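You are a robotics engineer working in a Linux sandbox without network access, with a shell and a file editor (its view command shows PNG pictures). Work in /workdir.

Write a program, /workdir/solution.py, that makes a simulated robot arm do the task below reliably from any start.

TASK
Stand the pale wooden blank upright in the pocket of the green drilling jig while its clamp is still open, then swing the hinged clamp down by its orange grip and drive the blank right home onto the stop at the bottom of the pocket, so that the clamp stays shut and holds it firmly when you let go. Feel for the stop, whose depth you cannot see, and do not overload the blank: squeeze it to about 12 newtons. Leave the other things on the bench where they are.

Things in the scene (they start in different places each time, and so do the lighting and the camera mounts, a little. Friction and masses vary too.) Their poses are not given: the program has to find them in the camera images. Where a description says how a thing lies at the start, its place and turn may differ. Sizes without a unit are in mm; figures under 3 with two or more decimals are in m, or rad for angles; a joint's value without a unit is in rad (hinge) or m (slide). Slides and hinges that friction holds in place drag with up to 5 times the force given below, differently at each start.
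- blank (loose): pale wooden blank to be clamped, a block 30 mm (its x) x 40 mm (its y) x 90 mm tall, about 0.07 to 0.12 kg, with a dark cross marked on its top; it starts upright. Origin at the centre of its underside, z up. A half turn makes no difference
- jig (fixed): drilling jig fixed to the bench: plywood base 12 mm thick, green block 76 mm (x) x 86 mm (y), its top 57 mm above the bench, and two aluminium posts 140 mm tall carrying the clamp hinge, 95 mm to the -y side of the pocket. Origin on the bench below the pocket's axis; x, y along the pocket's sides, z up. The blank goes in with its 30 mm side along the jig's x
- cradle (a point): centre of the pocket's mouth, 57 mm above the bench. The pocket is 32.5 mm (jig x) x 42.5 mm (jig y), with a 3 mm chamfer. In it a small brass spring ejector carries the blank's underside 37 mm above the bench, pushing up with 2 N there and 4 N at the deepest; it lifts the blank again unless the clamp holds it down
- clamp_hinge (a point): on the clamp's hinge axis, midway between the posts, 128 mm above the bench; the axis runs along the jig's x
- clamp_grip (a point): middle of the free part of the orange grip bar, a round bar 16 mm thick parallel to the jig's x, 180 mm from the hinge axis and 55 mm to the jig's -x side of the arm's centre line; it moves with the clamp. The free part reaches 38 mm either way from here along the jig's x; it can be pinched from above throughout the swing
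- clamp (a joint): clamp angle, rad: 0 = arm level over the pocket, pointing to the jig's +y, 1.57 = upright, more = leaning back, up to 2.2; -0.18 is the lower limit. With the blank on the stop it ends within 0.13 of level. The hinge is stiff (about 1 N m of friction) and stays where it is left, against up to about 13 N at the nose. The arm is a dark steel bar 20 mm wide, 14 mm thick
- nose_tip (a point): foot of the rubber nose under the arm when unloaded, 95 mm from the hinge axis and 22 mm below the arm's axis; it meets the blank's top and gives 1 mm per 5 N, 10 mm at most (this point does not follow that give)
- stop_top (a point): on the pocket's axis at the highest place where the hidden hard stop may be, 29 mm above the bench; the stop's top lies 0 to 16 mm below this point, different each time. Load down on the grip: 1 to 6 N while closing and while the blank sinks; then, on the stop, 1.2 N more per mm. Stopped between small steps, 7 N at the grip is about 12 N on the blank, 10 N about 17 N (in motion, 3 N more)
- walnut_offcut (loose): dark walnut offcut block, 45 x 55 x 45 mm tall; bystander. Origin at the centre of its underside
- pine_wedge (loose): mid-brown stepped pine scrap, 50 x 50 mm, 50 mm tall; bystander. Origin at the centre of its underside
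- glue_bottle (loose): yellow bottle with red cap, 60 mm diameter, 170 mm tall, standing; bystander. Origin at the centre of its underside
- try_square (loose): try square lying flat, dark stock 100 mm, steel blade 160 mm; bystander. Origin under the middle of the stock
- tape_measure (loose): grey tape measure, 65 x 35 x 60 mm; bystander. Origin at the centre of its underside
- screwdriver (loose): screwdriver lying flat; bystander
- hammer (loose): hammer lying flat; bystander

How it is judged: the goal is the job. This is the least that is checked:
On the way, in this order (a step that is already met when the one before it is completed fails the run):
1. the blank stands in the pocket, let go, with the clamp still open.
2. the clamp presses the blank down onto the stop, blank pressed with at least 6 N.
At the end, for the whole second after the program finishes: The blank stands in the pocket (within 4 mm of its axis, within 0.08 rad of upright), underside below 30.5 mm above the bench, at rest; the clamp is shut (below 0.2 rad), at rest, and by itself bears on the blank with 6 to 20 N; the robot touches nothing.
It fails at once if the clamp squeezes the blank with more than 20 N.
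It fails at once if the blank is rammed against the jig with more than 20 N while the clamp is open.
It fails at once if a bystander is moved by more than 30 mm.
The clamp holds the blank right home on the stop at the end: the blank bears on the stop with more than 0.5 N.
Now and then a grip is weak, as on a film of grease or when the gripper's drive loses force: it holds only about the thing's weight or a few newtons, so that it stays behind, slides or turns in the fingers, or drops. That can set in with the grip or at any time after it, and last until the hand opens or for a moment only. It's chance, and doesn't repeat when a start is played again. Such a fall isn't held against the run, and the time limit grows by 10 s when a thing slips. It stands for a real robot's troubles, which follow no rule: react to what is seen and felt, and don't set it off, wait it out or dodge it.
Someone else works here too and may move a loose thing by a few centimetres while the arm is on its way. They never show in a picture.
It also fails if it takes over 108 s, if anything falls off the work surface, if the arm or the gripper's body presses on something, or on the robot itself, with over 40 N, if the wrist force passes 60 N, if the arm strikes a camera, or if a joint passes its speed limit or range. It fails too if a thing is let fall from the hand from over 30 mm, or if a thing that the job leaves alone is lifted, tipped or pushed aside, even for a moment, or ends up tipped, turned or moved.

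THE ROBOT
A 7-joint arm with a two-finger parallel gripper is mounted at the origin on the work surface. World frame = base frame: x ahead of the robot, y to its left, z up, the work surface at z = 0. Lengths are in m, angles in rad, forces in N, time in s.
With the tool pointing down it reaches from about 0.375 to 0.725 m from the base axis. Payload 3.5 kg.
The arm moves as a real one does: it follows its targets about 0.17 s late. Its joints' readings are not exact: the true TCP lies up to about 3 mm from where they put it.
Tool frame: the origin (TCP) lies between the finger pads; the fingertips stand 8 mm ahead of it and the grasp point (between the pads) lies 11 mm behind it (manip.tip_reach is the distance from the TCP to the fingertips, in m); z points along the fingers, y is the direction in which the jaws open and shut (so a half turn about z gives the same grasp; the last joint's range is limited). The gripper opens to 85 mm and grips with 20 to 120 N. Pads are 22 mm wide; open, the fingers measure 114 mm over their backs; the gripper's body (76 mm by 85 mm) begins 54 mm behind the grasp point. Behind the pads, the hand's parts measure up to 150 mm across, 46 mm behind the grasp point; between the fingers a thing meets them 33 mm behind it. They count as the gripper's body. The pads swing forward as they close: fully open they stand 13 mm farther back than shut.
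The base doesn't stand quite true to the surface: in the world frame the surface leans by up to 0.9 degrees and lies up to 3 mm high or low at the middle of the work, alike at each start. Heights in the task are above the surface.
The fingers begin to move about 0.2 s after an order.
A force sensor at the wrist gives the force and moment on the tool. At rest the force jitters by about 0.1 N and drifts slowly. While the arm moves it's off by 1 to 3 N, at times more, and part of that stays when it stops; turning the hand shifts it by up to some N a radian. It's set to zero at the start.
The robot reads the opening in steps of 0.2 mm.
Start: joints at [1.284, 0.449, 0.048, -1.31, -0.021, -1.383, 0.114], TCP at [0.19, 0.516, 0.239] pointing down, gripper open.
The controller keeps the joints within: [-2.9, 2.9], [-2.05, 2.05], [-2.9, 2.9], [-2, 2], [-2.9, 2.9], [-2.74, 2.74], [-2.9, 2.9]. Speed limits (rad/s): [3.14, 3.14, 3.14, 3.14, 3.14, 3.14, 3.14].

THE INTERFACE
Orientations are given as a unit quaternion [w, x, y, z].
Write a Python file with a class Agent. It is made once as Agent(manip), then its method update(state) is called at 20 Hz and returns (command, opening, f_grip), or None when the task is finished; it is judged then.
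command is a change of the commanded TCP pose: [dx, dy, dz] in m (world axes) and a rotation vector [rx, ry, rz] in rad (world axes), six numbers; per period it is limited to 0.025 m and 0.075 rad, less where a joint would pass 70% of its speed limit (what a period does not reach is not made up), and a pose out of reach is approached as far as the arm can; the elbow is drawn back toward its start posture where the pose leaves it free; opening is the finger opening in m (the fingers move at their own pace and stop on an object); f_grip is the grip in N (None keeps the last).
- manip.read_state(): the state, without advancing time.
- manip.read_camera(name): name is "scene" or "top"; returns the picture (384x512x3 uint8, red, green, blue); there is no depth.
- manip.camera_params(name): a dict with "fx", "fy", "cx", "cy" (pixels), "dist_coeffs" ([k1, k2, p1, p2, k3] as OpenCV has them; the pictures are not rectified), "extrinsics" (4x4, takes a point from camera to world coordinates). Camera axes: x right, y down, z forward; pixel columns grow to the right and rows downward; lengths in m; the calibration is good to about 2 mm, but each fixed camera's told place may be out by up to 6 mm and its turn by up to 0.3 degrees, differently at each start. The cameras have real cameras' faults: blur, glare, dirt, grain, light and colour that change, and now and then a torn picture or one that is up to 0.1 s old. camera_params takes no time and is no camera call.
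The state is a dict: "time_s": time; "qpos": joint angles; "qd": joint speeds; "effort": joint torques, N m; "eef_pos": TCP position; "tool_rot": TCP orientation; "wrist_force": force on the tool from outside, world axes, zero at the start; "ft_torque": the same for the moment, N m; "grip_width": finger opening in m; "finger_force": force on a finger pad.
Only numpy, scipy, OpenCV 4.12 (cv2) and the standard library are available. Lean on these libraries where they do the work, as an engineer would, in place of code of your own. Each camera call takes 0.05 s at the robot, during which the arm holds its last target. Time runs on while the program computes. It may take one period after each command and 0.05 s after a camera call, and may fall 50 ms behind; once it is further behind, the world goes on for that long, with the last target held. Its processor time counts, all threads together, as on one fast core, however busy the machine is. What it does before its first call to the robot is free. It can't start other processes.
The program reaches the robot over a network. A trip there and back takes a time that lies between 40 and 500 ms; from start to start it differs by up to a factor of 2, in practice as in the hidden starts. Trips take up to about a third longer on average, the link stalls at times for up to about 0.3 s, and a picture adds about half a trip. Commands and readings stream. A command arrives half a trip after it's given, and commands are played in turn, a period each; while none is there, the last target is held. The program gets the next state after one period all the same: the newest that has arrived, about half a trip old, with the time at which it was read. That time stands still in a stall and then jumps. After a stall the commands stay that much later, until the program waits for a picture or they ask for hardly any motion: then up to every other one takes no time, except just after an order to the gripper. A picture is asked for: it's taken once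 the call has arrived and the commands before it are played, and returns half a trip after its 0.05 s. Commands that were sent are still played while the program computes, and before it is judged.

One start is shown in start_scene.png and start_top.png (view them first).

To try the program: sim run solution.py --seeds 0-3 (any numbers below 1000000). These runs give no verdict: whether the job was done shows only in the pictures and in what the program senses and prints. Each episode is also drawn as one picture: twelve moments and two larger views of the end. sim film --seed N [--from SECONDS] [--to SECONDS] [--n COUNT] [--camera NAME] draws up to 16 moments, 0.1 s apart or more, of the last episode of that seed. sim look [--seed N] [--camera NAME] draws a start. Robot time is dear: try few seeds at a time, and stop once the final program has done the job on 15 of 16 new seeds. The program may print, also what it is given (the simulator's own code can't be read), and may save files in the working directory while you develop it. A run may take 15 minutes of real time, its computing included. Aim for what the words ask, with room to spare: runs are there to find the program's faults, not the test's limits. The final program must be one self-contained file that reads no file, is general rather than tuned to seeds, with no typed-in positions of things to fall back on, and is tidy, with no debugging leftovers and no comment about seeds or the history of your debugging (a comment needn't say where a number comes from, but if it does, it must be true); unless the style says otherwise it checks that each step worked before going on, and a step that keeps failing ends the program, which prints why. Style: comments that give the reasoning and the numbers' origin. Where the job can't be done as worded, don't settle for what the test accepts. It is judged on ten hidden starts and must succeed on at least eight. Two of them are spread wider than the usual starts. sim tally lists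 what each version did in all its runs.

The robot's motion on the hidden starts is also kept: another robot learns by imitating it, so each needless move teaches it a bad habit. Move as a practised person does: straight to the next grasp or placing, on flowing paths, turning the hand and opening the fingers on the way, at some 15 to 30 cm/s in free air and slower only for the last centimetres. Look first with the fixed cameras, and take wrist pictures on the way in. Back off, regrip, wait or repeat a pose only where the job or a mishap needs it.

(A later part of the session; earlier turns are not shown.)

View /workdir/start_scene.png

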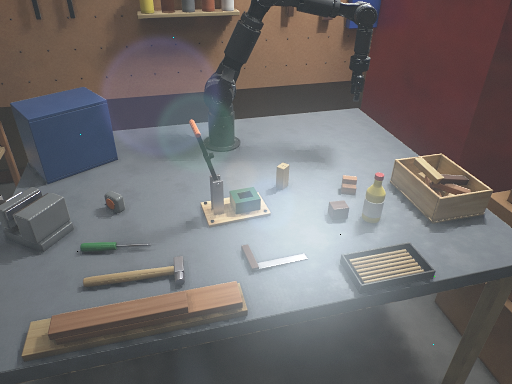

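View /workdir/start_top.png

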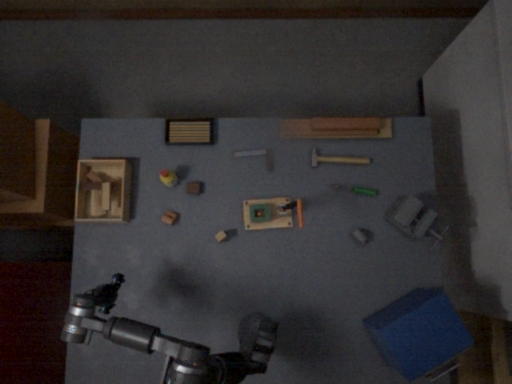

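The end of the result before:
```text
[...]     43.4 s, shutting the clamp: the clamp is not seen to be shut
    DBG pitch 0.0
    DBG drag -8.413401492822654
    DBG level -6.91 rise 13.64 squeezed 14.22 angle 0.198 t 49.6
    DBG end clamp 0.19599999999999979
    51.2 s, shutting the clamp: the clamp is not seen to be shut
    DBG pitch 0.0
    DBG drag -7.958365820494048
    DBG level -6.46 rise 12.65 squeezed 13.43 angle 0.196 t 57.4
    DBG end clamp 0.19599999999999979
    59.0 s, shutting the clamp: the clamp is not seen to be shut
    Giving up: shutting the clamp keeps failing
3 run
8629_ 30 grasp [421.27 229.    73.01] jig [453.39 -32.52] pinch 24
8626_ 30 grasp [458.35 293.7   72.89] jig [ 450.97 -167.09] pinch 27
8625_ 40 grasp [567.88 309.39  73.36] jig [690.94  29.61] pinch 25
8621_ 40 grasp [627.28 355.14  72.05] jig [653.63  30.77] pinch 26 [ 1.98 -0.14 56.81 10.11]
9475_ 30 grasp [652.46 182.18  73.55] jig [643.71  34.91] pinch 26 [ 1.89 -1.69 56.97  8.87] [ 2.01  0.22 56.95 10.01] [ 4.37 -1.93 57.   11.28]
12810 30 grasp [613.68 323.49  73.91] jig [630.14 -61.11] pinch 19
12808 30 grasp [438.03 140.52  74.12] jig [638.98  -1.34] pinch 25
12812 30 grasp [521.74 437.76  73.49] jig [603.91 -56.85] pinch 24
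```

```bash
cd /workdir; ls; cat mot.py
```

```bash
cd /workdir; cat vis.py; cat wrap.py slip.py drop.py
```

```text
a1.py
a10.py
a11.py
a12.py
a13.py
a2.py
a3.py
a4.py
a5.py
a6.py
a7.py
a8.py
a9.py
cap.py
data
dev.py
dims.py
drop.py
foot.py
lg.py
logs
mot.py
pics
probe.py
slip.py
st.py
start_scene.png
start_top.png
tv.py
vis.py
vis_flat.py
wrap.py
z.py


# ------------------------------------------------------------------ moving
# A hand pose is (x, y, z, yaw, pitch) of the grasp point. Yaw 0 has the jaws along y;
# pitch swings the fingers about the jaw axis, away from straight down.

PERIOD = 0.05
GRASP_BACK = 11 * MM     # the grasp point lies this far behind the TCP
SENSOR_BACK = 158 * MM   # and the force sensor this far behind that (measured moment per force)
FAST, NEAR = 0.28, 0.11  # m/s: in free air, and over the last centimetres
TURN_RATE = 1.2          # rad/s; the interface allows 1.5
# At the start the arm stands this far short of its target: it came to rest as much beyond
# the sum of the commands after every later move (measured, alike at each start).
START_SAG = np.array([1.37, 0.45, 1.19, 1.2, -2.9]) * 1e-3
YAW_RANGE = 2.5          # the last joint stands at about the hand's bearing minus its yaw; its limit is 2.9

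# The hand in the tool frame, about the grasp point: fingers, knuckles, body and wrist.
HAND = (box((-11, 11), (-57, 57), (-20, 19)), box((-20, 20), (-75, 75), (-62, -20)),
        box((-38, 38), (-43, 43), (-350, -54)))


class Mishap(Exception):
    """A step did not work; it may be tried again."""


class Failure(Exception):
    """The job cannot go on."""


def hand(point, yaw, pitch=0.0):
    return np.array([*point, yaw, pitch])


def hand_rotation(pose):
    pose = np.asarray(pose)
    return Rotation.from_euler("ZYX", np.stack([pose[..., 3], pose[..., 4], np.pi + 0 * pose[..., 3]], -1))


def raised(pose, height):
    return pose + np.array([0, 0, height, 0, 0])


def at_height(pose, z):
    return raised(pose, z - pose[2])


def same_grasp(yaw, near, point):
    """Of the yaws a half turn apart, the one closest to near that the last joint allows at point."""
    yaws = yaw + np.pi * np.arange(-3, 4)
    yaws = yaws[np.abs(yaws - np.arctan2(point[1], point[0])) < YAW_RANGE]
    return yaws[np.abs(yaws - near).argmin()]


def in_reach(path):
    """Whether the wrist centre stays at a distance from the shoulder that the elbow allows.

    It lies about 0.34 m behind the grasp point and the shoulder 0.29 m up; the elbow's range gives
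    0.40 to 0.76 m between them (estimated from joint readings and pictures).
    """
    distance = np.linalg.norm(path[:, :3] - hand_rotation(path).apply(0.34 * UP) - 0.29 * UP, axis=1)
    return np.all((distance > 0.405) & (distance < 0.745))


def gap(path, balls, solids=HAND):
    """The least gap between the hand, anywhere on the path, and obstacles given as balls (x, y, z, radius)."""
    centres = (balls[:, :3] - path[:, None, :3]) @ hand_rotation(path).as_matrix()
    distance = np.min([np.linalg.norm(centres - np.clip(centres, *solid), axis=-1) for solid in solids], axis=0)
    return np.min(distance - balls[:, 3], initial=np.inf)


class Arm:
    """Streams hand poses to the robot. Methods that take time are generators of commands."""

    def __init__(self):
        self.opening = 85 * MM
        self.target = None
        self.time, self.stale = -1.0, 0

    def sense(self, state):
        self.rotation = BENCH_LEAN.inv() * Rotation.from_quat(state["tool_rot"], scalar_first=True)
        point = BENCH_LEAN.inv().apply(state["eef_pos"] - BENCH_ORIGIN) - self.rotation.apply(GRASP_BACK * UP)
        along, jaw, _ = self.rotation.as_matrix().T
        yaw = np.arctan2(jaw[0], -jaw[1])
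        if self.target is not None:
            yaw += 2 * np.pi * np.round((self.target[3] - yaw) / (2 * np.pi))
        self.pose = hand(point, yaw, np.arctan2(-along[2], along @ turn(yaw)[:, 0]))
        self.wrench = BENCH_LEAN.inv().apply([state["wrist_force"], state["ft_torque"]]).ravel()
        self.width, self.pinch = state["grip_width"], state["finger_force"]
        self.stale = self.stale + 1 if state["time_s"] <= self.time else 0
        self.time = state["time_s"]

    @property
    def informed(self):
        """False while the link stalls; nothing is then pushed further into a contact."""
        return self.stale < 2

    def assume_target(self, offset=0.0):
        """Commands are increments, so the target has to be inferred from the reading of the arm at rest."""
        self.target = self.pose + offset
        self.target_rotation = hand_rotation(self.target)

    def step(self, pose):
        rotation = hand_rotation(pose)
        shift = (pose[:3] + rotation.apply(GRASP_BACK * UP)
                 - self.target[:3] - self.target_rotation.apply(GRASP_BACK * UP))
        spin = (rotation * self.target_rotation.inv()).as_rotvec()
        self.target, self.target_rotation = np.array(pose), rotation
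        # The least grip, 20 N, holds some 30 N along the pads, far more than the job needs.
        return BENCH_LEAN.apply([shift, spin]).ravel(), self.opening, 20.0

    def hold(self, seconds):
        for _ in range(round(seconds / PERIOD)):
            yield self.step(self.target)

    def plan(self, *legs, turn_rate=TURN_RATE):
        """Poses, a period apart, along (pose, speed) legs; a 0.35 s running mean rounds corners and ramps."""
        poses = np.array([self.target] + [pose for pose, _ in legs])
        moves = np.diff(poses, axis=0)
        spans = np.maximum(np.linalg.norm(moves[:, :3], axis=1) / [speed for _, speed in legs],
                           np.linalg.norm(moves[:, 3:], axis=1) / turn_rate)
        times = np.r_[0, np.cumsum(spans + 1e-6)]
        ticks = np.arange(-2 * PERIOD, times[-1] + 4 * PERIOD, PERIOD)
        path = np.array([np.interp(ticks, times, column) for column in poses.T]).T
        return ndimage.uniform_filter1d(path, 7, axis=0, mode="nearest")

    def follow(self, path, check=lambda: None):
        for pose in path:
            check()
            yield self.step(pose)

    def move(self, *legs):
        yield from self.follow(self.plan(*legs))

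    def settle(self):
        """Waits until the arm is at rest at its target. If it stops elsewhere, a limit has swallowed commands."""
        yield from self.hold(0.65)  # the arm swings up to 2 mm past its target before then
        for _ in range(30):
            error = np.abs(self.pose - self.target)
            if error[:3].max() < 0.7 * MM and error[3:].max() < 0.01:
                return
            yield self.step(self.target)
        print('DBG resync',(self.pose-self.target)*1e3)
        self.assume_target()

    def open(self, opening):
        self.opening, begun = opening, self.time
        while self.width < opening - 8 * MM and self.time < begun + 2.0:
            yield self.step(self.target)

    def close(self):
        """Closes until the fingers have stopped on something, or on each other."""
        self.opening, begun = 0.0, self.time
        widths = [np.inf, np.inf, self.width]
        while self.time < begun + 2.0 and self.width > 2 * MM:
            yield self.step(self.target)
            if not self.stale:
                widths.append(self.width)
            if self.pinch > 2 and widths[-3] - self.width < 0.3 * MM:
                return


# ------------------------------------------------------------------ the job

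GRASP_HEIGHT = 74 * MM   # nearly the whole pad is on the blank, and the tips stay above the 50 mm scraps
HOVER = 60 * MM          # above a grasp: the fingertips clear the blank's top by 25 mm
LOOK_HEIGHT = 112 * MM   # of the held blank's underside: the scene camera then sees plain bench behind it
RIM, EJECTOR = 57 * MM, 37 * MM
PLAY = 1.25 * MM         # of the blank in the pocket, to either side
# Least scores of find_blank: where the blank must be the best match, and where it may be out of sight.
FOUND, FOUND_SURELY = 0.3, 0.4

# The arm is stiff (measured: about 10 N/mm) and a touch is answered about 0.5 s late,
# so meeting the rim at this speed costs about 10 N of the 20 N allowed.
CREEP = 2.5 * MM

# On the stop the nose's load has to rise from about 2.4 N (ejector less the blank's weight)
# to 12 N. At the grip that is 9.6 N * 95 / 180 on top of the drag felt while the blank sinks.
SQUEEZE = 4.6
STOP_STIFFNESS = 1.2 / MM
PRESS_SPEED = 5 * MM     # the 2.5 mm under way when the stop is felt add 3 N, still short of SQUEEZE
# The nose meets the highest stop at asin((29 + 90 - 106) / 95) = 0.14 rad and has squeezed the
# blank on the lowest at -0.06 rad. The margins allow for the bar rolling between the pads.
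FEEL_FROM, FEEL_TO = 0.19, -0.16

# A lying blank is taken 20 mm from its top end, high enough for the pads' corners to clear the bench.
LYING_GRASP = np.array([25, 0, 25]) * MM
LYING_LIFT = 80 * MM
LEAN = 0.55  # of the hand then; the remaining 1.02 rad the other way keep the wrist above the scraps


def upending(shape, pose, balls):
    """Hand poses (pick, stand) that take a lying blank and stand it where it lay, or None if there is no room."""
    point = place(LYING_GRASP, pose)
    bearing = np.arctan2(point[1], point[0])
    yaw = same_grasp(pose[2], bearing, point)
    sign = np.sign(np.cos(yaw - pose[2]))
    pick = hand(point, yaw, sign * LEAN)
    if not in_reach(pick[None]) or gap(pick[None], balls, HAND[1:]) < 10 * MM:
        return None
    grasp = np.array([sign * (shape[1, 2] / 2 - LYING_GRASP[2]), 0, shape[1, 0] + LYING_GRASP[0]])
    for new_yaw in sorted(bearing + np.arange(-1.8, 1.9, 0.2), key=lambda new: abs(new - yaw)):
        stand = hand(place(grasp, (pose[0], pose[1], new_yaw)), new_yaw, sign * (LEAN - np.pi / 2))
        path = np.vstack([raised(np.linspace(pick, stand, 7), LYING_LIFT), stand])
        if in_reach(path) and gap(path, balls, HAND[1:]) > 10 * MM:
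            return pick, stand
    return None


class Agent:
    def __init__(self, manip):
        self.manip = manip
        self.arm = Arm()
        self.scene, self.top = self.cameras = [Camera(n, manip.camera_params(n)) for n in ("scene", "top")]
        self.home = None               # the start pose, where the arm hides nothing from the cameras
        self.jig = None                # the jig's pose as the scene camera sees it
        self.jig_for_arm = None        # and by the arm's readings, which the insertion refines
        self.clamp = None              # the clamp's angle when last seen
        self.bottle = np.empty((0, 4))
        self.blank = None              # the blank's pose where it last stood
        self.support = 0.0             # and the height it stood on
        self.cross_seen = 0.0          # how clearly its cross shows in this light
        self.across = None             # its width between the pads, while it is held
        self.hang = GRASP_HEIGHT       # how far its underside was below the grasp point when gripped
        self.weakened = False          # whether this grip was felt to weaken
        self.unloaded = None           # wrist force and moment just before a contact
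        self.give = np.zeros(2)        # how far the hand has given way along the bar and the clamp's arm
        self.script = self.job()

    def update(self, state):
        self.arm.sense(state)
        try:
            return next(self.script, None)
        except Failure as failure:
            print("Giving up:", failure)
            return None

    def job(self):
        self.survey()
        yield from self.attempt("loading the blank", self.load_blank, self.find_lost_blank)
        yield from self.attempt("shutting the clamp", self.shut_clamp, self.regrip_clamp)
        print("Done: the blank is clamped on the stop.")

    def attempt(self, name, step, recover):
        for count in range(5):
            try:
                if count:
                    yield from recover()
                yield from step()
                return
            except Mishap as mishap:
                print(f"{self.arm.time:.1f} s, {name}: {mishap}")
        raise Failure(f"{name} keeps failing")

    # -------------------------------------------------------------- looking

    def look(self, *cameras):
        for camera in cameras:
            camera.load([self.manip.read_camera(camera.name)])
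        self.arm.sense(self.manip.read_state())

    def mark_bottle(self, cameras):
        """Keeps the bottle, the one bystander tall enough to meet the hand, as a stack of balls."""
        foot = find_bottle(cameras)
        if foot is not None:
            heights = np.linspace(20 * MM, 160 * MM, 15)
            self.bottle = np.column_stack([foot + heights[:, None] * UP, np.interp(heights, *BOTTLE.T)])
            for camera in cameras:
                cover_bottle(camera, foot)

    def open_bench(self, near=np.zeros(2), within=np.inf):
        """The part of WORK_AREA that is in reach, off the jig and within a distance of a point."""
        reach = np.hypot(*WORK_AREA[:, :2].T)
        local = unplace(WORK_AREA, self.jig)
        on_jig = np.all((local > PLATE[0] - 10 * MM) & (local < PLATE[1] + 10 * MM), axis=1)
        return (reach > 0.33) & (reach < 0.77) & ~on_jig & (np.hypot(*(WORK_AREA[:, :2] - near[:2]).T) < within)

    def survey(self):
        """Finds everything before the arm moves; a spoilt picture is taken again."""
        for _ in range(4):
            self.look(*self.cameras)
            self.scene.align(foot_edges(self.scene), 5)
            self.jig = find_jig(*self.cameras)
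            if self.jig is None:
                continue
            self.clamp = find_clamp(self.cameras, self.jig)
            self.mark_bottle(self.cameras)
            score, self.blank = find_blank(self.cameras, BLANK, self.open_bench())
            if self.clamp is not None and score > FOUND:
                self.arm.assume_target(START_SAG)
                self.home, self.jig_for_arm = self.arm.pose, self.jig.copy()
                u, v, _ = turn(self.blank[2]).T
                self.cross_seen = cross_depth(self.scene, place(BLANK[1, 2] * UP, self.blank), u, v)
                return
        raise Failure("the jig, its clamp and the blank were not all found in the pictures")

    def find_standing_blank(self, within):
        """Looks for the upright blank near where it stood with the scene camera, which sees under the hand."""
        for _ in range(2):
            self.look(self.scene)
            self.mark_bottle([self.scene])
            clamp_arm = np.array([grip_point(self.clamp, side, radius) for side in (-0.01, 0.01) for radius in (0, 0.18)])
            for part in (corners(POSTS), np.vstack([clamp_arm + (0, y, 0) for y in (-0.01, 0.01)])):
                self.scene.cover(place(part, self.jig))
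            score, pose = find_blank([self.scene], BLANK, self.open_bench(self.blank, within), self.blank[2])
            if score > FOUND:
                return pose
        return None

    def blank_over_pocket(self, height):
        """The blank's pose if the last scene picture has it over the pocket with its underside at height, else None."""
< truncated lines 344-618 >
...e sensor's zero that had moved
            self.unloaded = arm.wrench
        loads = np.array(loads)
        fx, fy, fz, mx, my, _ = np.average(loads, axis=0, weights=np.maximum(loads[:, 2], 1e-3) ** 2)
        fz, lever = max(fz, 0.5), SENSOR_BACK + GRASP_HEIGHT
        # The doubt is mostly the sensor's 0.25 N of sideways error at the end of the long lever.
        return np.array([-lever * fx - my, mx - lever * fy, 0]) / fz, 2 * MM + 0.25 * lever / fz

    # -------------------------------------------------------------- after a mishap with the blank

    def find_lost_blank(self):
        """Ends with the hand free and the blank standing at a known place."""
        arm = self.arm
        if self.across:
            back = hand((*self.blank[:2], arm.target[2]), arm.target[3])
            yield from arm.move((back, FAST))
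            yield from self.set_down(at_height(back, self.support + GRASP_HEIGHT), 22 * MM)
        arm.opening = 75 * MM
        over_jig = np.linalg.norm(arm.target[:2] - self.jig[:2]) < 0.12
        clear = GRASP_HEIGHT + HOVER + over_jig * RIM
        yield from arm.open(arm.opening)
        yield from arm.move((at_height(arm.target, max(arm.target[2], clear)), FAST))
        # Mostly it has just stayed behind.
        seen = self.find_standing_blank(20 * MM)
        if seen is not None and np.hypot(*(seen - self.blank)[:2]) < 15 * MM:
            self.blank, self.support = seen, 0.0
            return
        for height in (EJECTOR, RIM):
            seen = self.blank_over_pocket(height)
            if seen is not None:
                self.blank, self.support = seen, height
                return
        # It has fallen somewhere: step aside, so that both cameras see the bench.
        lost_at = arm.pose[:3] if np.linalg.norm(arm.pose[:3] - self.home[:3]) > 0.05 else self.jig * (1, 1, 0)
        yield from arm.move((at_height(arm.target, self.home[2]), FAST), (self.home, FAST))
        yield from arm.hold(0.2)
        self.look(*self.cameras)
        self.mark_bottle(self.cameras)
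        area = self.open_bench(lost_at, 0.25) | self.open_bench(self.blank, 0.12)
        (score, pose), shape = max(((find_blank(self.cameras, shape, area), shape) for shape in (BLANK, *LYING)),
                                   key=lambda found: found[0][0])
        print('DBG lost',score,pose,shape[1])
        if score < FOUND_SURELY:
            raise Mishap("the blank is nowhere to be seen")
        if shape is not BLANK:
            yield from self.stand_up(shape, pose, lost_at - (*self.blank[:2], lost_at[2]))
        else:
            self.blank = pose
        self.support = 0.0

    def set_down(self, pose, doubt):
        """Stands the held blank on the bench by touch; pose is where that should happen, within doubt."""
        arm = self.arm
        yield from arm.follow(arm.plan((raised(pose, doubt), NEAR)), self.check_grip)
        yield from arm.settle()
        self.unloaded = arm.wrench
        yield from self.lower(pose[2] - 6 * MM, 2 * CREEP)  # the bench may take more than the jig
        yield arm.step(at_height(arm.target, arm.pose[2]))
        yield from self.release_blank()

    def obstacles(self, blank):
        """Balls for all that a leaning hand could meet: bottle, clamp, and the wood seen from above, bar the blank."""
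        tall = [HINGE - z * UP for z in (0, 0.04, 0.08)] + [np.array([0, y, 0.03]) for y in (-0.02, 0.02)]
        tall += [grip_point(self.clamp, 0, r) for r in (0.05, 0.1, 0.14)]
        tall += [grip_point(self.clamp, side) for side in (0, -0.04, -0.08)]
        spots = WORK_AREA[::3] + 40 * MM * UP
        spots = spots[(wood_share(self.top, spots[None].swapaxes(0, 1)) > 0.7)
                      & np.any(np.abs(unplace(spots, blank)[:, :2]) > (65 * MM, 40 * MM), axis=1)]
        return np.vstack([self.bottle, np.insert(place(np.array(tall), self.jig), 3, 35 * MM, axis=1),
                          np.insert(spots, 3, 10 * MM, axis=1)])

    def stand_up(self, shape, pose, carried):
        """Takes a lying blank by its top end with the hand leaning that way, and leans it over the other way.

        The hand swings a quarter turn about its jaw axis. In pose, yaw comes to point toward the top end.
        """
        arm, scene = self.arm, self.scene
        balls = self.obstacles(pose)
        # The cross settles which end is the top if the scene camera sees an end well. If not, a blank that
        # fell on the move has most likely tipped forward. Either way it is checked once upright in the hand.
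        axis, side, _ = turn(pose[2]).T
        centre = place(shape.mean(0), pose)
        view = (scene.eye - centre) / np.linalg.norm(scene.eye - centre)
        shown = axis * np.sign(axis @ view)
        depth = cross_depth(scene, centre + 45 * MM * shown, side, UP)
        print('DBG cross',depth,shown@view)
        top = carried if shown @ view < 0.6 else shown if depth > 0.07 else -shown
        pose = pose + (0, 0, np.pi * (top @ axis < 0))
        for last in (False, True):
            if upending(shape, pose, balls) is None:
                pose = yield from self.lay_better(shape, pose, balls)
            pick, stand = upending(shape, pose, balls)
            print('DBG stand',pick,stand)
            yield from self.take_lying(shape, pick)
            lifted, turned = raised(pick, LYING_LIFT), raised(stand, LYING_LIFT)
            yield from self.turn_held(lifted, turned)
            self.look(scene)
            u, v, _ = turn(stand[3]).T
            depth = cross_depth(scene, place((BLANK[1, 2] + LYING_LIFT) * UP, pose), u, v)
            print('DBG cross top',depth,self.cross_seen)
            # Under glare the cross does not show even on the top, and then its absence says nothing.
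            if last or depth > 0.04 or self.cross_seen < 0.06:
                break
            yield from self.turn_held(turned, lifted)
            yield from self.set_down(pick, 4 * MM)
            pose = pose + (0, 0, np.pi)
        yield from self.set_down(stand, 7 * MM)
        self.blank = np.array([pose[0], pose[1], stand[3] + (np.pi / 2 if shape[1, 1] < 18 * MM else 0)])
        yield from arm.move((turned, FAST), (hand(turned[:3], stand[3]), FAST))
        yield from arm.settle()

    def take_lying(self, shape, pick):
        arm = self.arm
        arm.opening = 2 * shape[1, 1] + 28 * MM
        above = raised(pick, LYING_LIFT)
        far = np.linalg.norm(arm.target[:2] - pick[:2]) > 60 * MM
        cruise = 0.2 if far else above[2]
        yield from arm.move((at_height(arm.target, cruise), FAST), (at_height(pick, cruise), 0.2), (above, FAST))
        yield from arm.settle()
        yield from arm.move((pick, NEAR))
        yield from self.grip_blank()

    def turn_held(self, start, end):
        """Goes by start to end, turning gently since a leaning wrist has to turn its joints faster."""
        arm = self.arm
        yield from arm.follow(arm.plan((start, 0.2), (end, 0.15), turn_rate=0.8), self.check_grip)
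        yield from arm.settle()

    def lay_better(self, shape, pose, balls):
        """Moves the lying blank to the nearest free place and heading from which it can be stood up."""
        point = (pose[0], pose[1], LYING_GRASP[2])
        pick = hand(point, same_grasp(pose[2], np.arctan2(pose[1], pose[0]), point))
        changes = grid(*2 * [np.arange(-0.15, 0.16, 0.03)], np.arange(-6, 6) * np.pi / 6)
        for change in changes[np.argsort(np.linalg.norm(changes * (1, 1, 0.04), axis=1))]:
            put = pick + (change[0], change[1], 0, change[2], 0)
            if (abs(put[3] - np.arctan2(put[1], put[0])) < YAW_RANGE and in_reach(put[None])
                    and gap(put[None], balls, [box((-55, 55), (-50, 50), (-200, 25))]) > 0
                    and upending(shape, pose + change, balls) is not None):
                yield from self.take_lying(shape, pick)
                yield from self.turn_held(raised(pick, LYING_LIFT), raised(put, LYING_LIFT))
                yield from self.set_down(put, 3 * MM)
                return pose + change
        raise Failure("there is no room to stand the fallen blank up")

    # -------------------------------------------------------------- the clamp

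    def bar_pose(self, angle, pitch):
        point = place(grip_point(angle, GRIP_SIDE + self.give[0], GRIP_RADIUS + self.give[1]), self.jig_for_arm)
        return hand(point, same_grasp(self.jig[2], self.arm.target[3], point), pitch)

    def bar_angle(self):
        _, y, z = unplace(self.arm.pose[:3], self.jig_for_arm) - HINGE
        return np.arctan2(z, y)

    def bar_load(self):
        """The force on the hand along the bar, away from the hinge, and against closing."""
        angle = self.bar_angle()
        x, y, z = self.load()[:3] @ turn(self.jig[2])
        return np.array([x, y * np.cos(angle) + z * np.sin(angle), z * np.cos(angle) - y * np.sin(angle)])

    def reach_bar(self):
        """Brings the open hand down round the grip bar."""
        arm = self.arm
        self.give = np.zeros(2)
        # The hand stays upright unless the swing would take the arm to the edge of its reach.
        for pitch in (0.0, -0.08, 0.08, -0.16, 0.16, -0.24, 0.24):
            swing = np.array([self.bar_pose(angle, pitch) for angle in np.linspace(self.clamp, FEEL_TO, 12)])
            if in_reach(np.vstack([swing, raised(swing[:4], 50 * MM)])):
                break
        else:
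            raise Failure("the clamp's swing is out of reach")
        bar, above = swing[0], raised(swing[0], 50 * MM)
        print('DBG pitch',pitch)
        arm.opening = max(arm.opening, 55 * MM)
        legs = []
        if arm.target[2] < above[2] - 30 * MM:
            # Straight up off the blank, then over the top of the bar, turning on the way.
            clear = raised(arm.target, 55 * MM)
            legs = [(clear, FAST), (at_height(clear + (above - clear) * (0.4, 0.3, 0, 0.7, 1), above[2]), FAST)]
        yield from arm.move(*legs, (above, FAST), (bar, NEAR))

    def shut_clamp(self):
        arm = self.arm
        self.unloaded = arm.wrench
        yield from arm.close()
        self.mark='swing'
        angle = self.clamp
        if angle < FEEL_FROM + 0.05:  # after a slip: the stop is felt afresh, from where the blank is free
            yield from self.swing(angle, FEEL_FROM + 0.08)
            angle = FEEL_FROM + 0.08
        drag = yield from self.swing(angle, FEEL_FROM)
        yield from self.press(drag)
        yield from arm.open(45 * MM)
        self.mark=''
        yield from arm.move((raised(arm.target, 70 * MM), FAST))
        self.see_clamp()
        print('DBG end clamp',self.clamp)
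        if self.clamp > 0.18:  # on the highest stop it ends at 0.13
            raise Mishap("the clamp is not seen to be shut")

    def swing_step(self, angle):
        """One period on the grip's circle, giving way along the bar and the clamp's arm.

        0.2 mm/s per N is slow enough to be stable with the arm's stiffness and delay.
        """
        arm = self.arm
        load = self.bar_load()
        if abs(arm.width - 16 * MM) > 3 * MM:
            raise Mishap("the grip bar is not between the pads")
        if np.linalg.norm(load) > 35:
            raise Mishap("the clamp resists too much")
        self.give += np.clip(load[:2], -20, 20) * (0.1 * MM, 0.2 * MM) * PERIOD
        return arm.step(self.bar_pose(angle, arm.target[4]))

    def swing(self, start, end):
        """Swings the clamp at up to 0.18 m/s, ending at PRESS_SPEED. Returns the drag felt near the end."""
        angle, rate, drags = start, 0.0, []
        while angle != end:
            left = abs(end - angle)
            rate = min(rate + 2.0 * PERIOD, 1.0, np.sqrt((PRESS_SPEED / GRIP_RADIUS) ** 2 + 2.0 * left))
            angle = end if rate * PERIOD >= left else angle + np.sign(end - angle) * rate * PERIOD
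            yield self.swing_step(angle)
            drags.append(self.bar_load()[2])
        return np.median(drags[-12:])

    def press(self, drag):
        """Sinks the blank until the load at the grip starts to climb, then adds SQUEEZE to the drag.

        Going by the rise makes the hinge's friction and the sensor's offset drop out.
        """
        arm = self.arm
        angle = FEEL_FROM
        travel, loads = [], []
        print('DBG drag',drag)

        def advance(distance):
            nonlocal angle
            angle -= distance / GRIP_RADIUS
            yield self.swing_step(angle)
            if not arm.stale:
                travel.append(-self.bar_angle() * GRIP_RADIUS)
                loads.append(self.bar_load()[2])

        def rest():
            """Waits for the steps under way to be felt."""
            for count in range(40):
                yield from advance(0.0)
                if count >= 8 and not arm.stale and np.ptp(travel[-5:]) < 0.08 * MM:
                    return

        false_alarms = 0
        while self.bar_angle() > FEEL_TO:
            yield from advance(PRESS_SPEED * PERIOD * arm.informed)
            if len(loads) < 3:
                continue
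            behind = travel[-1] - np.array(travel)
            earlier = np.array(loads)[(behind > 2.5 * MM) & (behind < 7 * MM)]
            known = len(earlier) >= 5
            level = np.median(earlier) if known else drag + 1.5
            rise = np.mean(loads[-3:]) - level
            if known and max(loads[-4:]) < level - 2.0:
                raise Mishap("the grip bar slips in the fingers")
            if rise < 1.3:
                continue
            knee = travel[-1] - rise / STOP_STIFFNESS
            for _ in range(3):
                yield from rest()
                rise, squeezed = np.mean(loads[-5:]) - level, travel[-1] - knee
                print('DBG level %.2f rise %.2f squeezed %.2f angle %.3f t %.1f'%(level,rise,squeezed*1e3,self.bar_angle(),arm.time))
                if rise > SQUEEZE - 0.4 or rise < 0.5 * STOP_STIFFNESS * squeezed:
                    break
                for part in np.full(8, (SQUEEZE - rise) / STOP_STIFFNESS / 8):
                    yield from advance(part)
            if rise > SQUEEZE - 0.8:
                return
            false_alarms += 1
            if false_alarms > 1:
                raise Mishap("the load does not climb as it should on the stop")
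        raise Mishap("no stop was felt")

    def see_clamp(self):
        for _ in range(3):
            self.look(self.scene)
            self.clamp = find_clamp([self.scene], self.jig)
            if self.clamp is not None:
                return
        raise Failure("the clamp's grip cannot be seen")

    def regrip_clamp(self):
        """Lets go, sees where the clamp has stayed, and comes down round its bar again."""
        arm = self.arm
        self.mark=''
        yield from arm.open(55 * MM)
        yield from arm.move((raised(arm.target, 55 * MM), FAST))
        yield from arm.settle()
        self.see_clamp()
        yield from self.reach_bar()
        yield from arm.settle()
```

```text
import itertools

import cv2
import numpy as np
from scipy import ndimage, optimize, special
from scipy.spatial.transform import Rotation

cv2.setNumThreads(1)  # all threads are charged as robot time, so more gain nothing

MM = 1e-3
UP = np.array([0.0, 0.0, 1.0])

# Everything below is in the bench frame: the world frame leaned so that the bench
# is z = 0. The lean is the same at each start; it was measured by touching the
# bench with the fingertips at four places.
BENCH_ORIGIN = np.array([0.0, 0.0, -6.4 * MM])
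BENCH_LEAN = Rotation.from_rotvec([0.0086, -0.0095, 0.0])


def box(x, y, z):
    """A box from its ranges in mm, as its low and its high corner in m."""
    return np.array([x, y, z], float).T * MM


# Shapes in their own frames. Sizes are the task's; the plywood base's outline, the
# posts' section and the bottle's profile were measured in pictures.
BLANK = box((-15, 15), (-20, 20), (0, 90))
LYING = box((-45, 45), (-20, 20), (0, 30)), box((-45, 45), (-15, 15), (0, 40))  # the blank on a side
BLOCK = box((-38, 38), (-43, 43), (12, 57))
MOUTH = box((-19.25, 19.25), (-24.25, 24.25), (54, 57))  # pocket plus chamfer
PLATE = box((-65, 65), (-140, 70), (0, 12))
POSTS = box((-22, 22), (-110, -80), (12, 140))
BOTTLE = np.array([(0, 30), (105, 30), (135, 15), (170, 15)]) * MM  # height, radius
HINGE = np.array([0, -95, 128]) * MM
GRIP_RADIUS, GRIP_SIDE = 180 * MM, -55 * MM


def turn(yaw):
    c, s = np.cos(yaw), np.sin(yaw)
    return np.array([[c, -s, 0.0], [s, c, 0.0], [0.0, 0.0, 1.0]])


def place(points, pose):
    """Points of a thing that stands on the bench at pose (x, y, yaw)."""
    return points @ turn(pose[2]).T + (pose[0], pose[1], 0.0)


def unplace(points, pose):
    return (points - np.array([pose[0], pose[1], 0.0])) @ turn(pose[2])


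def grid(xs, ys, zs=(0.0,)):
    return np.stack(np.meshgrid(xs, ys, zs, indexing="ij"), -1).reshape(-1, 3)


def square(reach, step):
    ticks = np.arange(-reach, reach + step / 2, step)
    return grid(ticks, ticks)


def grip_point(angle, side=GRIP_SIDE, radius=GRIP_RADIUS):
    """A point on the grip bar's axis, in the jig frame."""
    return HINGE + (side, radius * np.cos(angle), radius * np.sin(angle))


# ------------------------------------------------------------------ seeing
# Things are found by laying their known edges over the pictures. Edges are cut
# into pieces of about 15 mm with four points each: averaging along a piece removes
# grain, and a piece that is hidden or lost in glare costs only its own share.

WORK_AREA = grid(np.arange(0.25, 0.80, 0.005), np.arange(-0.40, 0.56, 0.005))
WORK_SHAPE = (len(np.unique(WORK_AREA[:, 0])), -1)


def pieces(curve, length):
    count = max(1, round(length / (15 * MM)))
    return curve((np.arange(4 * count)[:, None] + 0.5) / (4 * count)).reshape(count, 4, 3)


def line(a, b):
    a, b = np.asarray(a, float), np.asarray(b, float)
    return pieces(lambda u: a + u * (b - a), np.linalg.norm(b - a))


def arc(radius, z, start, span):
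    def curve(u):
        a = start + span * u
        return np.hstack([radius * np.cos(a), radius * np.sin(a), np.full_like(a, z)])
    return pieces(curve, radius * abs(span))


def rim(shape, z):
    (x0, y0, _), (x1, y1, _) = shape
    corners = [(x0, y0, z), (x1, y0, z), (x1, y1, z), (x0, y1, z)]
    return np.concatenate([line(corners[i - 1], corners[i]) for i in range(4)])


def box_edges(shape):
    low, high = shape[:, 2]
    uprights = [line((x, y, low), (x, y, high)) for x in shape[:, 0] for y in shape[:, 1]]
    return np.concatenate([rim(shape, low), rim(shape, high)] + uprights)


def facing(edges, eye, solids):
    """The pieces whose line of sight to the eye passes through none of the boxes."""
    mid = edges.mean(1)
    seen = np.ones(len(edges), bool)
    for low, high in solids:
        t0, t1 = (low + 0.1 * MM - mid) / (eye - mid), (high - 0.1 * MM - mid) / (eye - mid)
        seen &= np.maximum(t0, t1).min(1) < np.maximum(np.minimum(t0, t1).max(1), 0)
    return edges[seen]


def sample(image, uv, how=cv2.INTER_LINEAR):
    rows = np.ascontiguousarray(uv, np.float32).reshape(-1, uv.shape[-2], 2)
    return cv2.remap(image, rows, None, how).reshape(uv.shape[:-1] + image.shape[2:])


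def climb(score, start, steps):
    """The local maximum of score near start: (its height, its place)."""
    start, steps = np.asarray(start, float), np.asarray(steps, float)
    simplex = np.vstack([np.zeros(len(start)), np.eye(len(start))])
    best = optimize.minimize(lambda q: -score(start + q * steps), simplex[0], method="Nelder-Mead",
                             options=dict(initial_simplex=simplex, xatol=0.05, fatol=1e-3))
    return -best.fun, start + best.x * steps


def peaks(votes, count):
    """The places of the highest local maxima of votes over WORK_AREA."""
    votes = votes.reshape(WORK_SHAPE)
    tops = np.flatnonzero((votes == ndimage.maximum_filter(votes, 7)) & (votes > 0))
    return WORK_AREA[tops[np.argsort(-votes.ravel()[tops])[:count]]]


class Camera:
    """One fixed camera: its calibration and what its latest pictures show."""

    def __init__(self, name, params):
        self.name = name
        pose = np.asarray(params["extrinsics"])
        self.eye = BENCH_LEAN.inv().apply(pose[:3, 3] - BENCH_ORIGIN)
        self.axes = BENCH_LEAN.inv().as_matrix() @ pose[:3, :3]
        self.focal = np.array([params["fx"], params["fy"]])
        self.centre = np.array([params["cx"], params["cy"]])
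        self.distortion = np.asarray(params["dist_coeffs"], float)
        self.blur = {"scene": 0.8, "top": 1.25}[name]  # pixels: judged from the edges, with load()'s smoothing
        self.shift = np.zeros(2)  # pixels; takes up the error in the camera's told pose
        self.contrast = 1.0       # how well the jig's edges match; the unit for other matches

    def project(self, points):
        p = (points - self.eye) @ self.axes
        if self.distortion.any():
            flat, _ = cv2.projectPoints(p.reshape(-1, 3), np.zeros(3), np.zeros(3), np.eye(3), self.distortion)
            xy = flat.reshape(p.shape[:-1] + (2,))
        else:
            xy = p[..., :2] / p[..., 2:]
        return xy * self.focal + (self.centre + self.shift)

    def load(self, pictures):
        # Dividing by the grey bench's colour removes exposure and colour cast.
        rgb = np.mean(pictures, axis=0, dtype=np.float32)
        rgb /= np.median(sample(rgb, self.project(WORK_AREA[::23])), axis=0) + 1e-3
        self.rgb = cv2.GaussianBlur(rgb, (0, 0), 1.0)
        # Brightness, warmth and greenness. Brightness counts least: shadows have it too.
        mix = np.array([[0.2, 0.3, 0.1], [0.7, 0, -0.7], [-0.5, 1, -0.5]], np.float32)
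        self.channels = cv2.GaussianBlur(cv2.transform(rgb, mix), (0, 0), 0.6)
        self.du = cv2.Scharr(self.channels, -1, 1, 0, scale=1 / 32)
        self.dv = cv2.Scharr(self.channels, -1, 0, 1, scale=1 / 32)
        self.blue = cv2.GaussianBlur(rgb[..., 2], (0, 0), 0.6)
        self.clear = np.ones(rgb.shape[:2], np.float32)
        # All wood is warmer than the bench, even under glare. Which wood it is, the shape has to tell.
        red, _, blue = cv2.split(self.rgb)
        self.wood = np.clip((red - blue) / (0.12 * red + 0.02) - 0.2, 0, 1)

    def cover(self, points):
        """Marks the outline of the points as hidden by something in front."""
        hull = cv2.convexHull(np.round(self.project(points)).astype(np.int32))
        cv2.fillConvexPoly(self.clear, hull, 0.0)

    def colours(self, points):
        return np.moveaxis(sample(self.rgb, self.project(points)), -1, 0)

    def match(self, edges, fine=True):
        """How well edges (..., pieces, 4, 3) lie on steps of colour; the jig scores 1."""
        uv = self.project(edges)
        along = uv[..., -1, :] - uv[..., 0, :]
        length = np.linalg.norm(along, axis=-1) + 1e-9
        rows = uv.reshape(-1, uv.shape[-3] * 4, 2)
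        how = cv2.INTER_CUBIC if fine else cv2.INTER_LINEAR
        du, dv = (np.einsum("...ij->...j", sample(g, rows, how).reshape(uv.shape[:-1] + (3,)))
                  for g in (self.du, self.dv))
        step = np.linalg.norm(du * along[..., 1:] - dv * along[..., :1], axis=-1) / (4 * length)
        # The root keeps one strong edge from outvoting many faint ones.
        value = np.sqrt(step + 0.002) / self.contrast
        clear = sample(self.clear, uv[..., 1, :])
        value = clear * value + (1 - clear) * 0.6  # a hidden piece speaks neither for nor against
        return (value * length).sum(-1) / length.sum(-1)

    def align(self, edges, reach):
        """Sets the shift (up to reach pixels) that lays edges of known place on the picture."""
        def score(shift):
            self.shift = shift
            return self.match(edges)
        start = max(square(reach, 1.0)[:, :2], key=score)
        value, self.shift = climb(score, start, (0.5, 0.5))
        return value


def foot_edges(camera):
    """Outline of the robot's own foot, the one thing whose place is known exactly.

    Flange 81 mm in radius and 13 mm thick, column 56 mm in radius, as measured in pictures.
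    """
    edges = [arc(81.2 * MM, 0, -1.4, 2.8)]
    for side in (1, -1):
        edges += [arc(81.2 * MM, 13.2 * MM, 1.6 * side, 0.7 * side),
                  line((0, 56 * MM * side, 0.04), (0, 56 * MM * side, 0.10))]
    edges = np.concatenate(edges) @ turn(np.arctan2(camera.eye[1], camera.eye[0])).T
    return (edges - 3 * MM * UP - BENCH_ORIGIN) @ BENCH_LEAN.as_matrix()


JIG_EDGES = np.concatenate([box_edges(BLOCK), rim(MOUTH, MOUTH[1, 2]), rim(PLATE, PLATE[1, 2])])


def jig_edges(camera, pose):
    return facing(JIG_EDGES, unplace(camera.eye, pose), (BLOCK, POSTS))


def fit_jig(camera, start):
    edges = jig_edges(camera, start)
    return climb(lambda pose: camera.match(place(edges, pose)), start, (2 * MM, 2 * MM, 0.02))


def find_jig(scene, top):
    """The jig's pose, or None. Also aligns the top camera to the scene camera."""
    # The block's top is the only broad green patch that both cameras put at one place at its height.
    votes = 1.0
    for camera in (scene, top):
        red, green, blue = camera.colours(WORK_AREA + BLOCK[1, 2] * UP)
        greenness = np.clip((green - np.maximum(red, blue)) / (green + 0.05), 0, 0.1)
        votes = votes * (cv2.blur(greenness.reshape(WORK_SHAPE), (15, 15)) + 0.002)
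    spot = peaks(votes, 1)[0]

    def best_shift(yaw, shifts, thin):
        pose = (spot[0], spot[1], yaw)
        values = scene.match(place(jig_edges(scene, pose)[::thin], pose) + shifts[:, None, None], fine=False)
        return values.max(), pose + shifts[values.argmax()]

    # The base reaches out to the clamp's side, which tells the turn. The likeliest turns get a wider
    # and finer search, since glare can move the green patch's middle by 20 mm.
    tries = [best_shift(yaw, square(16 * MM, 4 * MM), 2) for yaw in np.arange(-np.pi, np.pi, 0.08)]
    tries.sort(key=lambda t: -t[0])
    starts = [best_shift(pose[2], square(33 * MM, 3 * MM), 1)[1] for _, pose in tries[:4]]
    value, pose = max((fit_jig(scene, start) for start in starts), key=lambda fit: fit[0])
    if np.median([t[0] for t in tries]) > 0.85 * value:  # hardly better than a wrong turn
        return None
    scene.contrast *= value
    top.contrast *= top.align(place(jig_edges(top, pose), pose), 6)
    return pose


def find_clamp(cameras, jig):
    """The clamp's angle, from the orange bar and the dark arm; None if the bar is not seen."""
    def bar(angle):
        return place(np.array([grip_point(angle, side) for side in np.arange(-85, 5, 10) * MM]), jig)

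    def orange(angle):
        total = 0.0
        for camera in cameras:
            red, green, blue = camera.colours(bar(angle))
            total += np.mean(np.clip((red - green) / (red + 0.05), 0, 0.5))
        return total / len(cameras)

    def outline(angle):
        ends = bar(angle)[[0, -1]]
        scene = cameras[0]
        across = np.cross(ends[1] - ends[0], scene.eye - ends[0])
        across *= 8 * MM / np.linalg.norm(across)
        root, tip = (grip_point(angle, 0.0, r) for r in (30 * MM, 165 * MM))
        normal = np.array([0, -np.sin(angle), np.cos(angle)])
        # The arm's outline is made by two diagonally opposite edges of its 20 x 14 mm section.
        eye = unplace(scene.eye, jig) - HINGE
        corner = np.array([10 * MM * np.sign(eye[0]), 0, 0]) - 7 * MM * np.sign(eye @ normal) * normal
        return scene.match(np.concatenate(
            [line(*(ends + s * across)) for s in (1, -1)]
            + [place(line(root + s * corner, tip + s * corner), jig) for s in (1, -1)]))

    rough = max(np.arange(-0.18, 2.25, 0.02), key=orange)
    if orange(rough) < 0.05:
        return None
    return max(rough + np.arange(-0.04, 0.041, 0.004), key=outline)


def find_bottle(cameras):
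    """Where the bottle stands (x, y, 0), or None: a red cap over a yellow shoulder."""
    caps = shoulders = 0.0
    for camera in cameras:
        red, green, blue = camera.colours(WORK_AREA + 163 * MM * UP)
        caps += np.clip((red - green - np.abs(green - blue)) / (red + 0.05), 0, 1)
        red, green, blue = camera.colours(WORK_AREA + 112 * MM * UP)
        shoulders += np.clip((green - blue - np.abs(red - green)) / (green + 0.05), 0, 1)
    caps, shoulders = (cv2.blur(v.reshape(WORK_SHAPE), (5, 5)) / len(cameras) for v in (caps, shoulders))
    votes = caps * shoulders
    return peaks(votes, 1)[0] if votes.max() > 0.003 else None


def cover_bottle(camera, bottle):
    rings = [arc(radius + 3 * MM, z, 0, 2 * np.pi).reshape(-1, 3) + bottle for z, radius in BOTTLE]
    for lower, upper in zip(rings, rings[1:]):
        camera.cover(np.vstack([lower, upper]))


def wood_share(camera, points):
    """The share of points (..., n, 3) that look like wood; hidden ones count half."""
    uv = camera.project(points)
    clear = sample(camera.clear, uv)
    return (clear * sample(camera.wood, uv) + (1 - clear) * 0.5).mean(-1)


def core(shape):
    """Points well inside a box."""
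    return grid(*(np.linspace(low + 7 * MM, high - 7 * MM, round((high - low) / (16 * MM))) for low, high in shape.T))


def corners(shape):
    return grid(*shape.T)


# Corner numbers of a box's faces, anticlockwise seen from outside.
FACES = np.array([[0, 1, 3, 2], [4, 6, 7, 5], [0, 4, 5, 1], [2, 3, 7, 6], [0, 2, 6, 4], [1, 5, 7, 3]])


class Patch:
    """A small part of a picture, to be compared with a drawing of a box.

    The blank is only ten pixels wide, too few for edges alone to tell its 30 mm side
    from its 40 mm side. So it is drawn with the camera's blur; each face and the
    surroundings are filled with a smoothed copy of what the picture has there, which
    lets the hand's shadow fall across them.
    """

    def __init__(self, camera, points, margin=6):
        self.camera = camera
        uv = camera.project(points)
        size = np.array(camera.clear.shape[::-1])
        u0, v0 = np.clip(uv.min(0) - margin, 0, size - 2).astype(int)
        u1, v1 = np.clip(uv.max(0) + margin + 1, 2, size).astype(int)
        self.image = np.ascontiguousarray(camera.channels[v0:v1, u0:u1])
        self.clear = camera.clear[v0:v1, u0:u1]
        v, u = np.mgrid[v0:v1, u0:u1]
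        self.pixels = np.array([u.ravel(), v.ravel(), np.ones(u.size)], np.float32)
        self.empty = np.linalg.norm((self.image - self.smoothed(self.clear, 2.0)) * self.clear[..., None]) + 1e-6

    def smoothed(self, weight, sigma):
        blurred = cv2.GaussianBlur(np.dstack([self.image * weight[..., None], weight]), (0, 0), sigma)
        return blurred[..., :3] / (blurred[..., 3:] + 1e-5)

    def misfit(self, points):
        """Picture minus drawing of the box with these corners; its norm is 1 if the box explains nothing."""
        quads = self.camera.project(points)[FACES]
        sides = quads[:, [1, 2, 3, 0]] - quads
        front = sides[:, 0, 0] * sides[:, 1, 1] < sides[:, 0, 1] * sides[:, 1, 0]
        quads, sides = quads[front], sides[front]
        inward = sides[..., ::-1] * (1, -1) / (np.linalg.norm(sides, axis=-1, keepdims=True) + 1e-9)
        lines = np.dstack([inward, -(inward * quads).sum(-1)]) * 0.85 / self.camera.blur
        inside = 0.5 + 0.5 * np.tanh(lines.astype(np.float32) @ self.pixels)
        # Between two opposite sides the shares add up, which stays true for a sliver of a face.
        faces = np.maximum(inside[:, :2] + inside[:, 2:] - 1, 0).prod(1)
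        outside = np.maximum(1 - faces.sum(0), 0).reshape(self.clear.shape)
        drawing = outside[..., None] * self.smoothed(outside ** 6 * self.clear, 2.0)
        for face in faces.reshape((-1,) + self.clear.shape):
            drawing += face[..., None] * self.smoothed(face ** 2 * self.clear, 4.0)
        return ((self.image - drawing) * self.clear[..., None]).ravel() / self.empty


def refine(misfit, count):
    """Least squares from zero over count parameters, each scaled so that 1 is about a millimetre."""
    def slope(q):
        here = misfit(q)
        return np.array([misfit(q + step) - here for step in 0.1 * np.eye(count)], float).T / 0.1
    q, _, info, _, _ = optimize.leastsq(lambda q: misfit(q).astype(float), np.zeros(count), Dfun=slope,
                                        full_output=True, ftol=1e-3, maxfev=8)
    return info["fvec"] @ info["fvec"], q


def fit_blank(cameras, shape, spot, yaws, known_yaw=None):
    """Draws the box at spot with each of yaws and refines: (unexplained share, pose).

    A known_yaw is kept unless another fits clearly better: one picture with the hand's
    shadow in it can put the turn out by 0.2 rad, and the pads lock on a blank that askew.
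    """
    points = corners(shape)
    starts = [(np.array([spot[0], spot[1], yaw]), True) for yaw in yaws]
    if known_yaw is not None:
        starts.append((np.array([spot[0], spot[1], known_yaw]), False))
    patches = [Patch(c, np.vstack([place(points, start) for start, _ in starts])) for c in cameras]
    fits = []
    for start, turns in starts:
        unit = np.array([MM, MM, 0.04 * turns])

        def misfit(q):
            drawn = place(points, start + q[:3] * unit)
            parts = [patches[0].misfit(drawn)]
            if len(patches) > 1:  # away from the jig the two cameras disagree by a few mm
                parts += [0.7 * patches[1].misfit(drawn + (q[3] * MM, q[4] * MM, 0)), 0.015 * q[3:]]
            return np.concatenate(parts)
        cost, q = refine(misfit, 1 + 2 * len(patches))
        fits.append((cost / (1 + 0.7 ** 2 * (len(patches) - 1)) - 0.08 * (not turns), start + q[:3] * unit))
    return min(fits, key=lambda fit: fit[0])


def find_blank(cameras, shape, allowed, known_yaw=None):
    """The best fit of the box within the allowed part of WORK_AREA: (score, pose).

    With both cameras the blank scores 0.45 to 1.1 and the other things on the bench at most 0.36.
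    """
    edges, inside = box_edges(shape), core(shape)
    weights = (2, 1)[:len(cameras)]  # the top camera is coarser and softer

    # First by colour: wood where the box's axis would be, and something else around it.
    spots = WORK_AREA[allowed]
    axis = np.linspace(*shape[:, 2], 7)[1::2, None] * UP
    ring = arc(np.linalg.norm(shape[1, :2]) + 8 * MM, shape[:, 2].mean(), 0, 2 * np.pi)[::2, 0]
    votes = sum(wood_share(c, spots[:, None] + axis) - 0.5 * wood_share(c, spots[:, None] + ring) for c in cameras)
    chosen = np.flatnonzero(allowed)[np.argsort(-votes)[:100 + len(spots) // 40]]
    spots = WORK_AREA[chosen]

    def likeness(yaw, spots):
        """Edge match times woodiness at each spot."""
        values = []
        for camera in cameras:
            seen = facing(edges, (camera.eye - spots.mean(0)) @ turn(yaw), [shape]) @ turn(yaw).T
            wood = wood_share(camera, inside @ turn(yaw).T + spots[:, None])
            values.append(camera.match(seen + spots[:, None, None], fine=False) * (0.5 + 0.5 * wood))
        return np.average(values, axis=0, weights=weights)

    # Then by edges, and the best three by drawing. Each turn is tried, as the edges often mislead by a quarter turn.
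    yaws = np.arange(0, np.pi, np.pi / (8 if shape[1, 0] < 30 * MM else 16))
    values = np.array([likeness(yaw, spots) for yaw in yaws])
    votes = np.zeros(len(WORK_AREA))
    votes[chosen] = values.max(0)
    fits = []
    for spot in peaks(votes, 3):
        here = values[:, np.linalg.norm(spots - spot, axis=1).argmin()]
        if here.max() > 0.8 * values.max():
            unexplained, pose = fit_blank(cameras, shape, spot, yaws[np.argsort(-here)[:8]], known_yaw)
            fits.append((likeness(pose[2], pose[None] * (1, 1, 0))[0] * (1.5 - unexplained), pose))
    return max(fits, key=lambda fit: fit[0], default=(0.0, None))


def cross_depth(camera, centre, u, v):
    """How much darker than its border the darkest spot near the middle of an end face is.

    About 0.07 or more with the cross and 0.02 without. Blue is used, as it saturates last on pale wood.
    """
    angles = np.arange(12)[:, None] * np.pi / 6
    circle = np.cos(angles) * u + np.sin(angles) * v
    centres = (centre + square(6 * MM, 1.5 * MM)[:, :2] @ np.array([u, v]))[:, None]
    middle, border = (sample(camera.blue, camera.project(centres + r * circle)) for r in (2 * MM, 9 * MM))
    return np.max(1 - middle.mean(1) / np.median(border, axis=1))


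import pickle as _pk, os as _os
np.set_printoptions(precision=3,suppress=True,linewidth=200)
_Base=Agent
_sn=Arm.sense
class _M:
    def __init__(s,m,a): s.m=m; s.a=a
    def __getattr__(s,k): return getattr(s.m,k)
    def read_camera(s,n):
        im=s.m.read_camera(n); s.a._pics.append((n,im,dict(s.m.read_state()))); return im
class Agent(_Base):
    def __init__(s,m):
        s._pics=[]; s._log=[]; s._m=m; s.mark=''
        s._id='%d_%d'%(_os.getpid(),int(m.camera_params('scene')['extrinsics'][0][3]*1e5)); print('log',s._id)
        super().__init__(_M(m,s))
    def _dump(s):
        _pk.dump(dict(log=s._log,pics=s._pics,cam={c:s._m.camera_params(c) for c in('scene','top')},
          vars={k:v for k,v in vars(s).items() if isinstance(v,(np.ndarray,float))},shift=[c.shift for c in s.cameras]),open('/workdir/logs/%s.pk'%s._id,'wb'))
    def update(s,st):
        try: r=super().update(st)
        except BaseException: s._dump(); raise
        a=s.arm
        s._log.append(dict(st=dict(st),t=a.time,pose=a.pose,target=a.target,force=a.wrench[:3],torque=a.wrench[3:],w=a.width,op=a.opening,mark=s.mark))
        if r is None or len(s._log)%200==0: s._dump()
        return r

_A2=Agent
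class Agent(_A2):
    _n=0; _done=False
    def update(s,st):
        r=super().update(st)
        a=s.arm
        if r is not None and s.mark=='swing' and not s._done and (s._n or s.bar_angle()<(1.3,.06,.8)[int(s._id[-2:])%3]):
            s._n+=1
            if s._n<12: return r[0],min(max(r[1],.026),.085),20.
            s._done=True; print('forced slip',a.time)
        return r

_A2=Agent
class Agent(_A2):
    _n=0; _done=False
    def update(s,st):
        r=super().update(st)
        a=s.arm
        if r is not None and s.across and not s._done and a.target[2]>.14:
            s._n+=1
            k=8+int(s._id[-2:])%9
            if k<=s._n<k+4: return r[0],s.across+.006,20.
            if s._n>=k+4: s._done=True; print('forced drop',a.time)
        return r
    def shut_clamp(s):
        yield from s.arm.move((raised(s.arm.target,.08),FAST))
```

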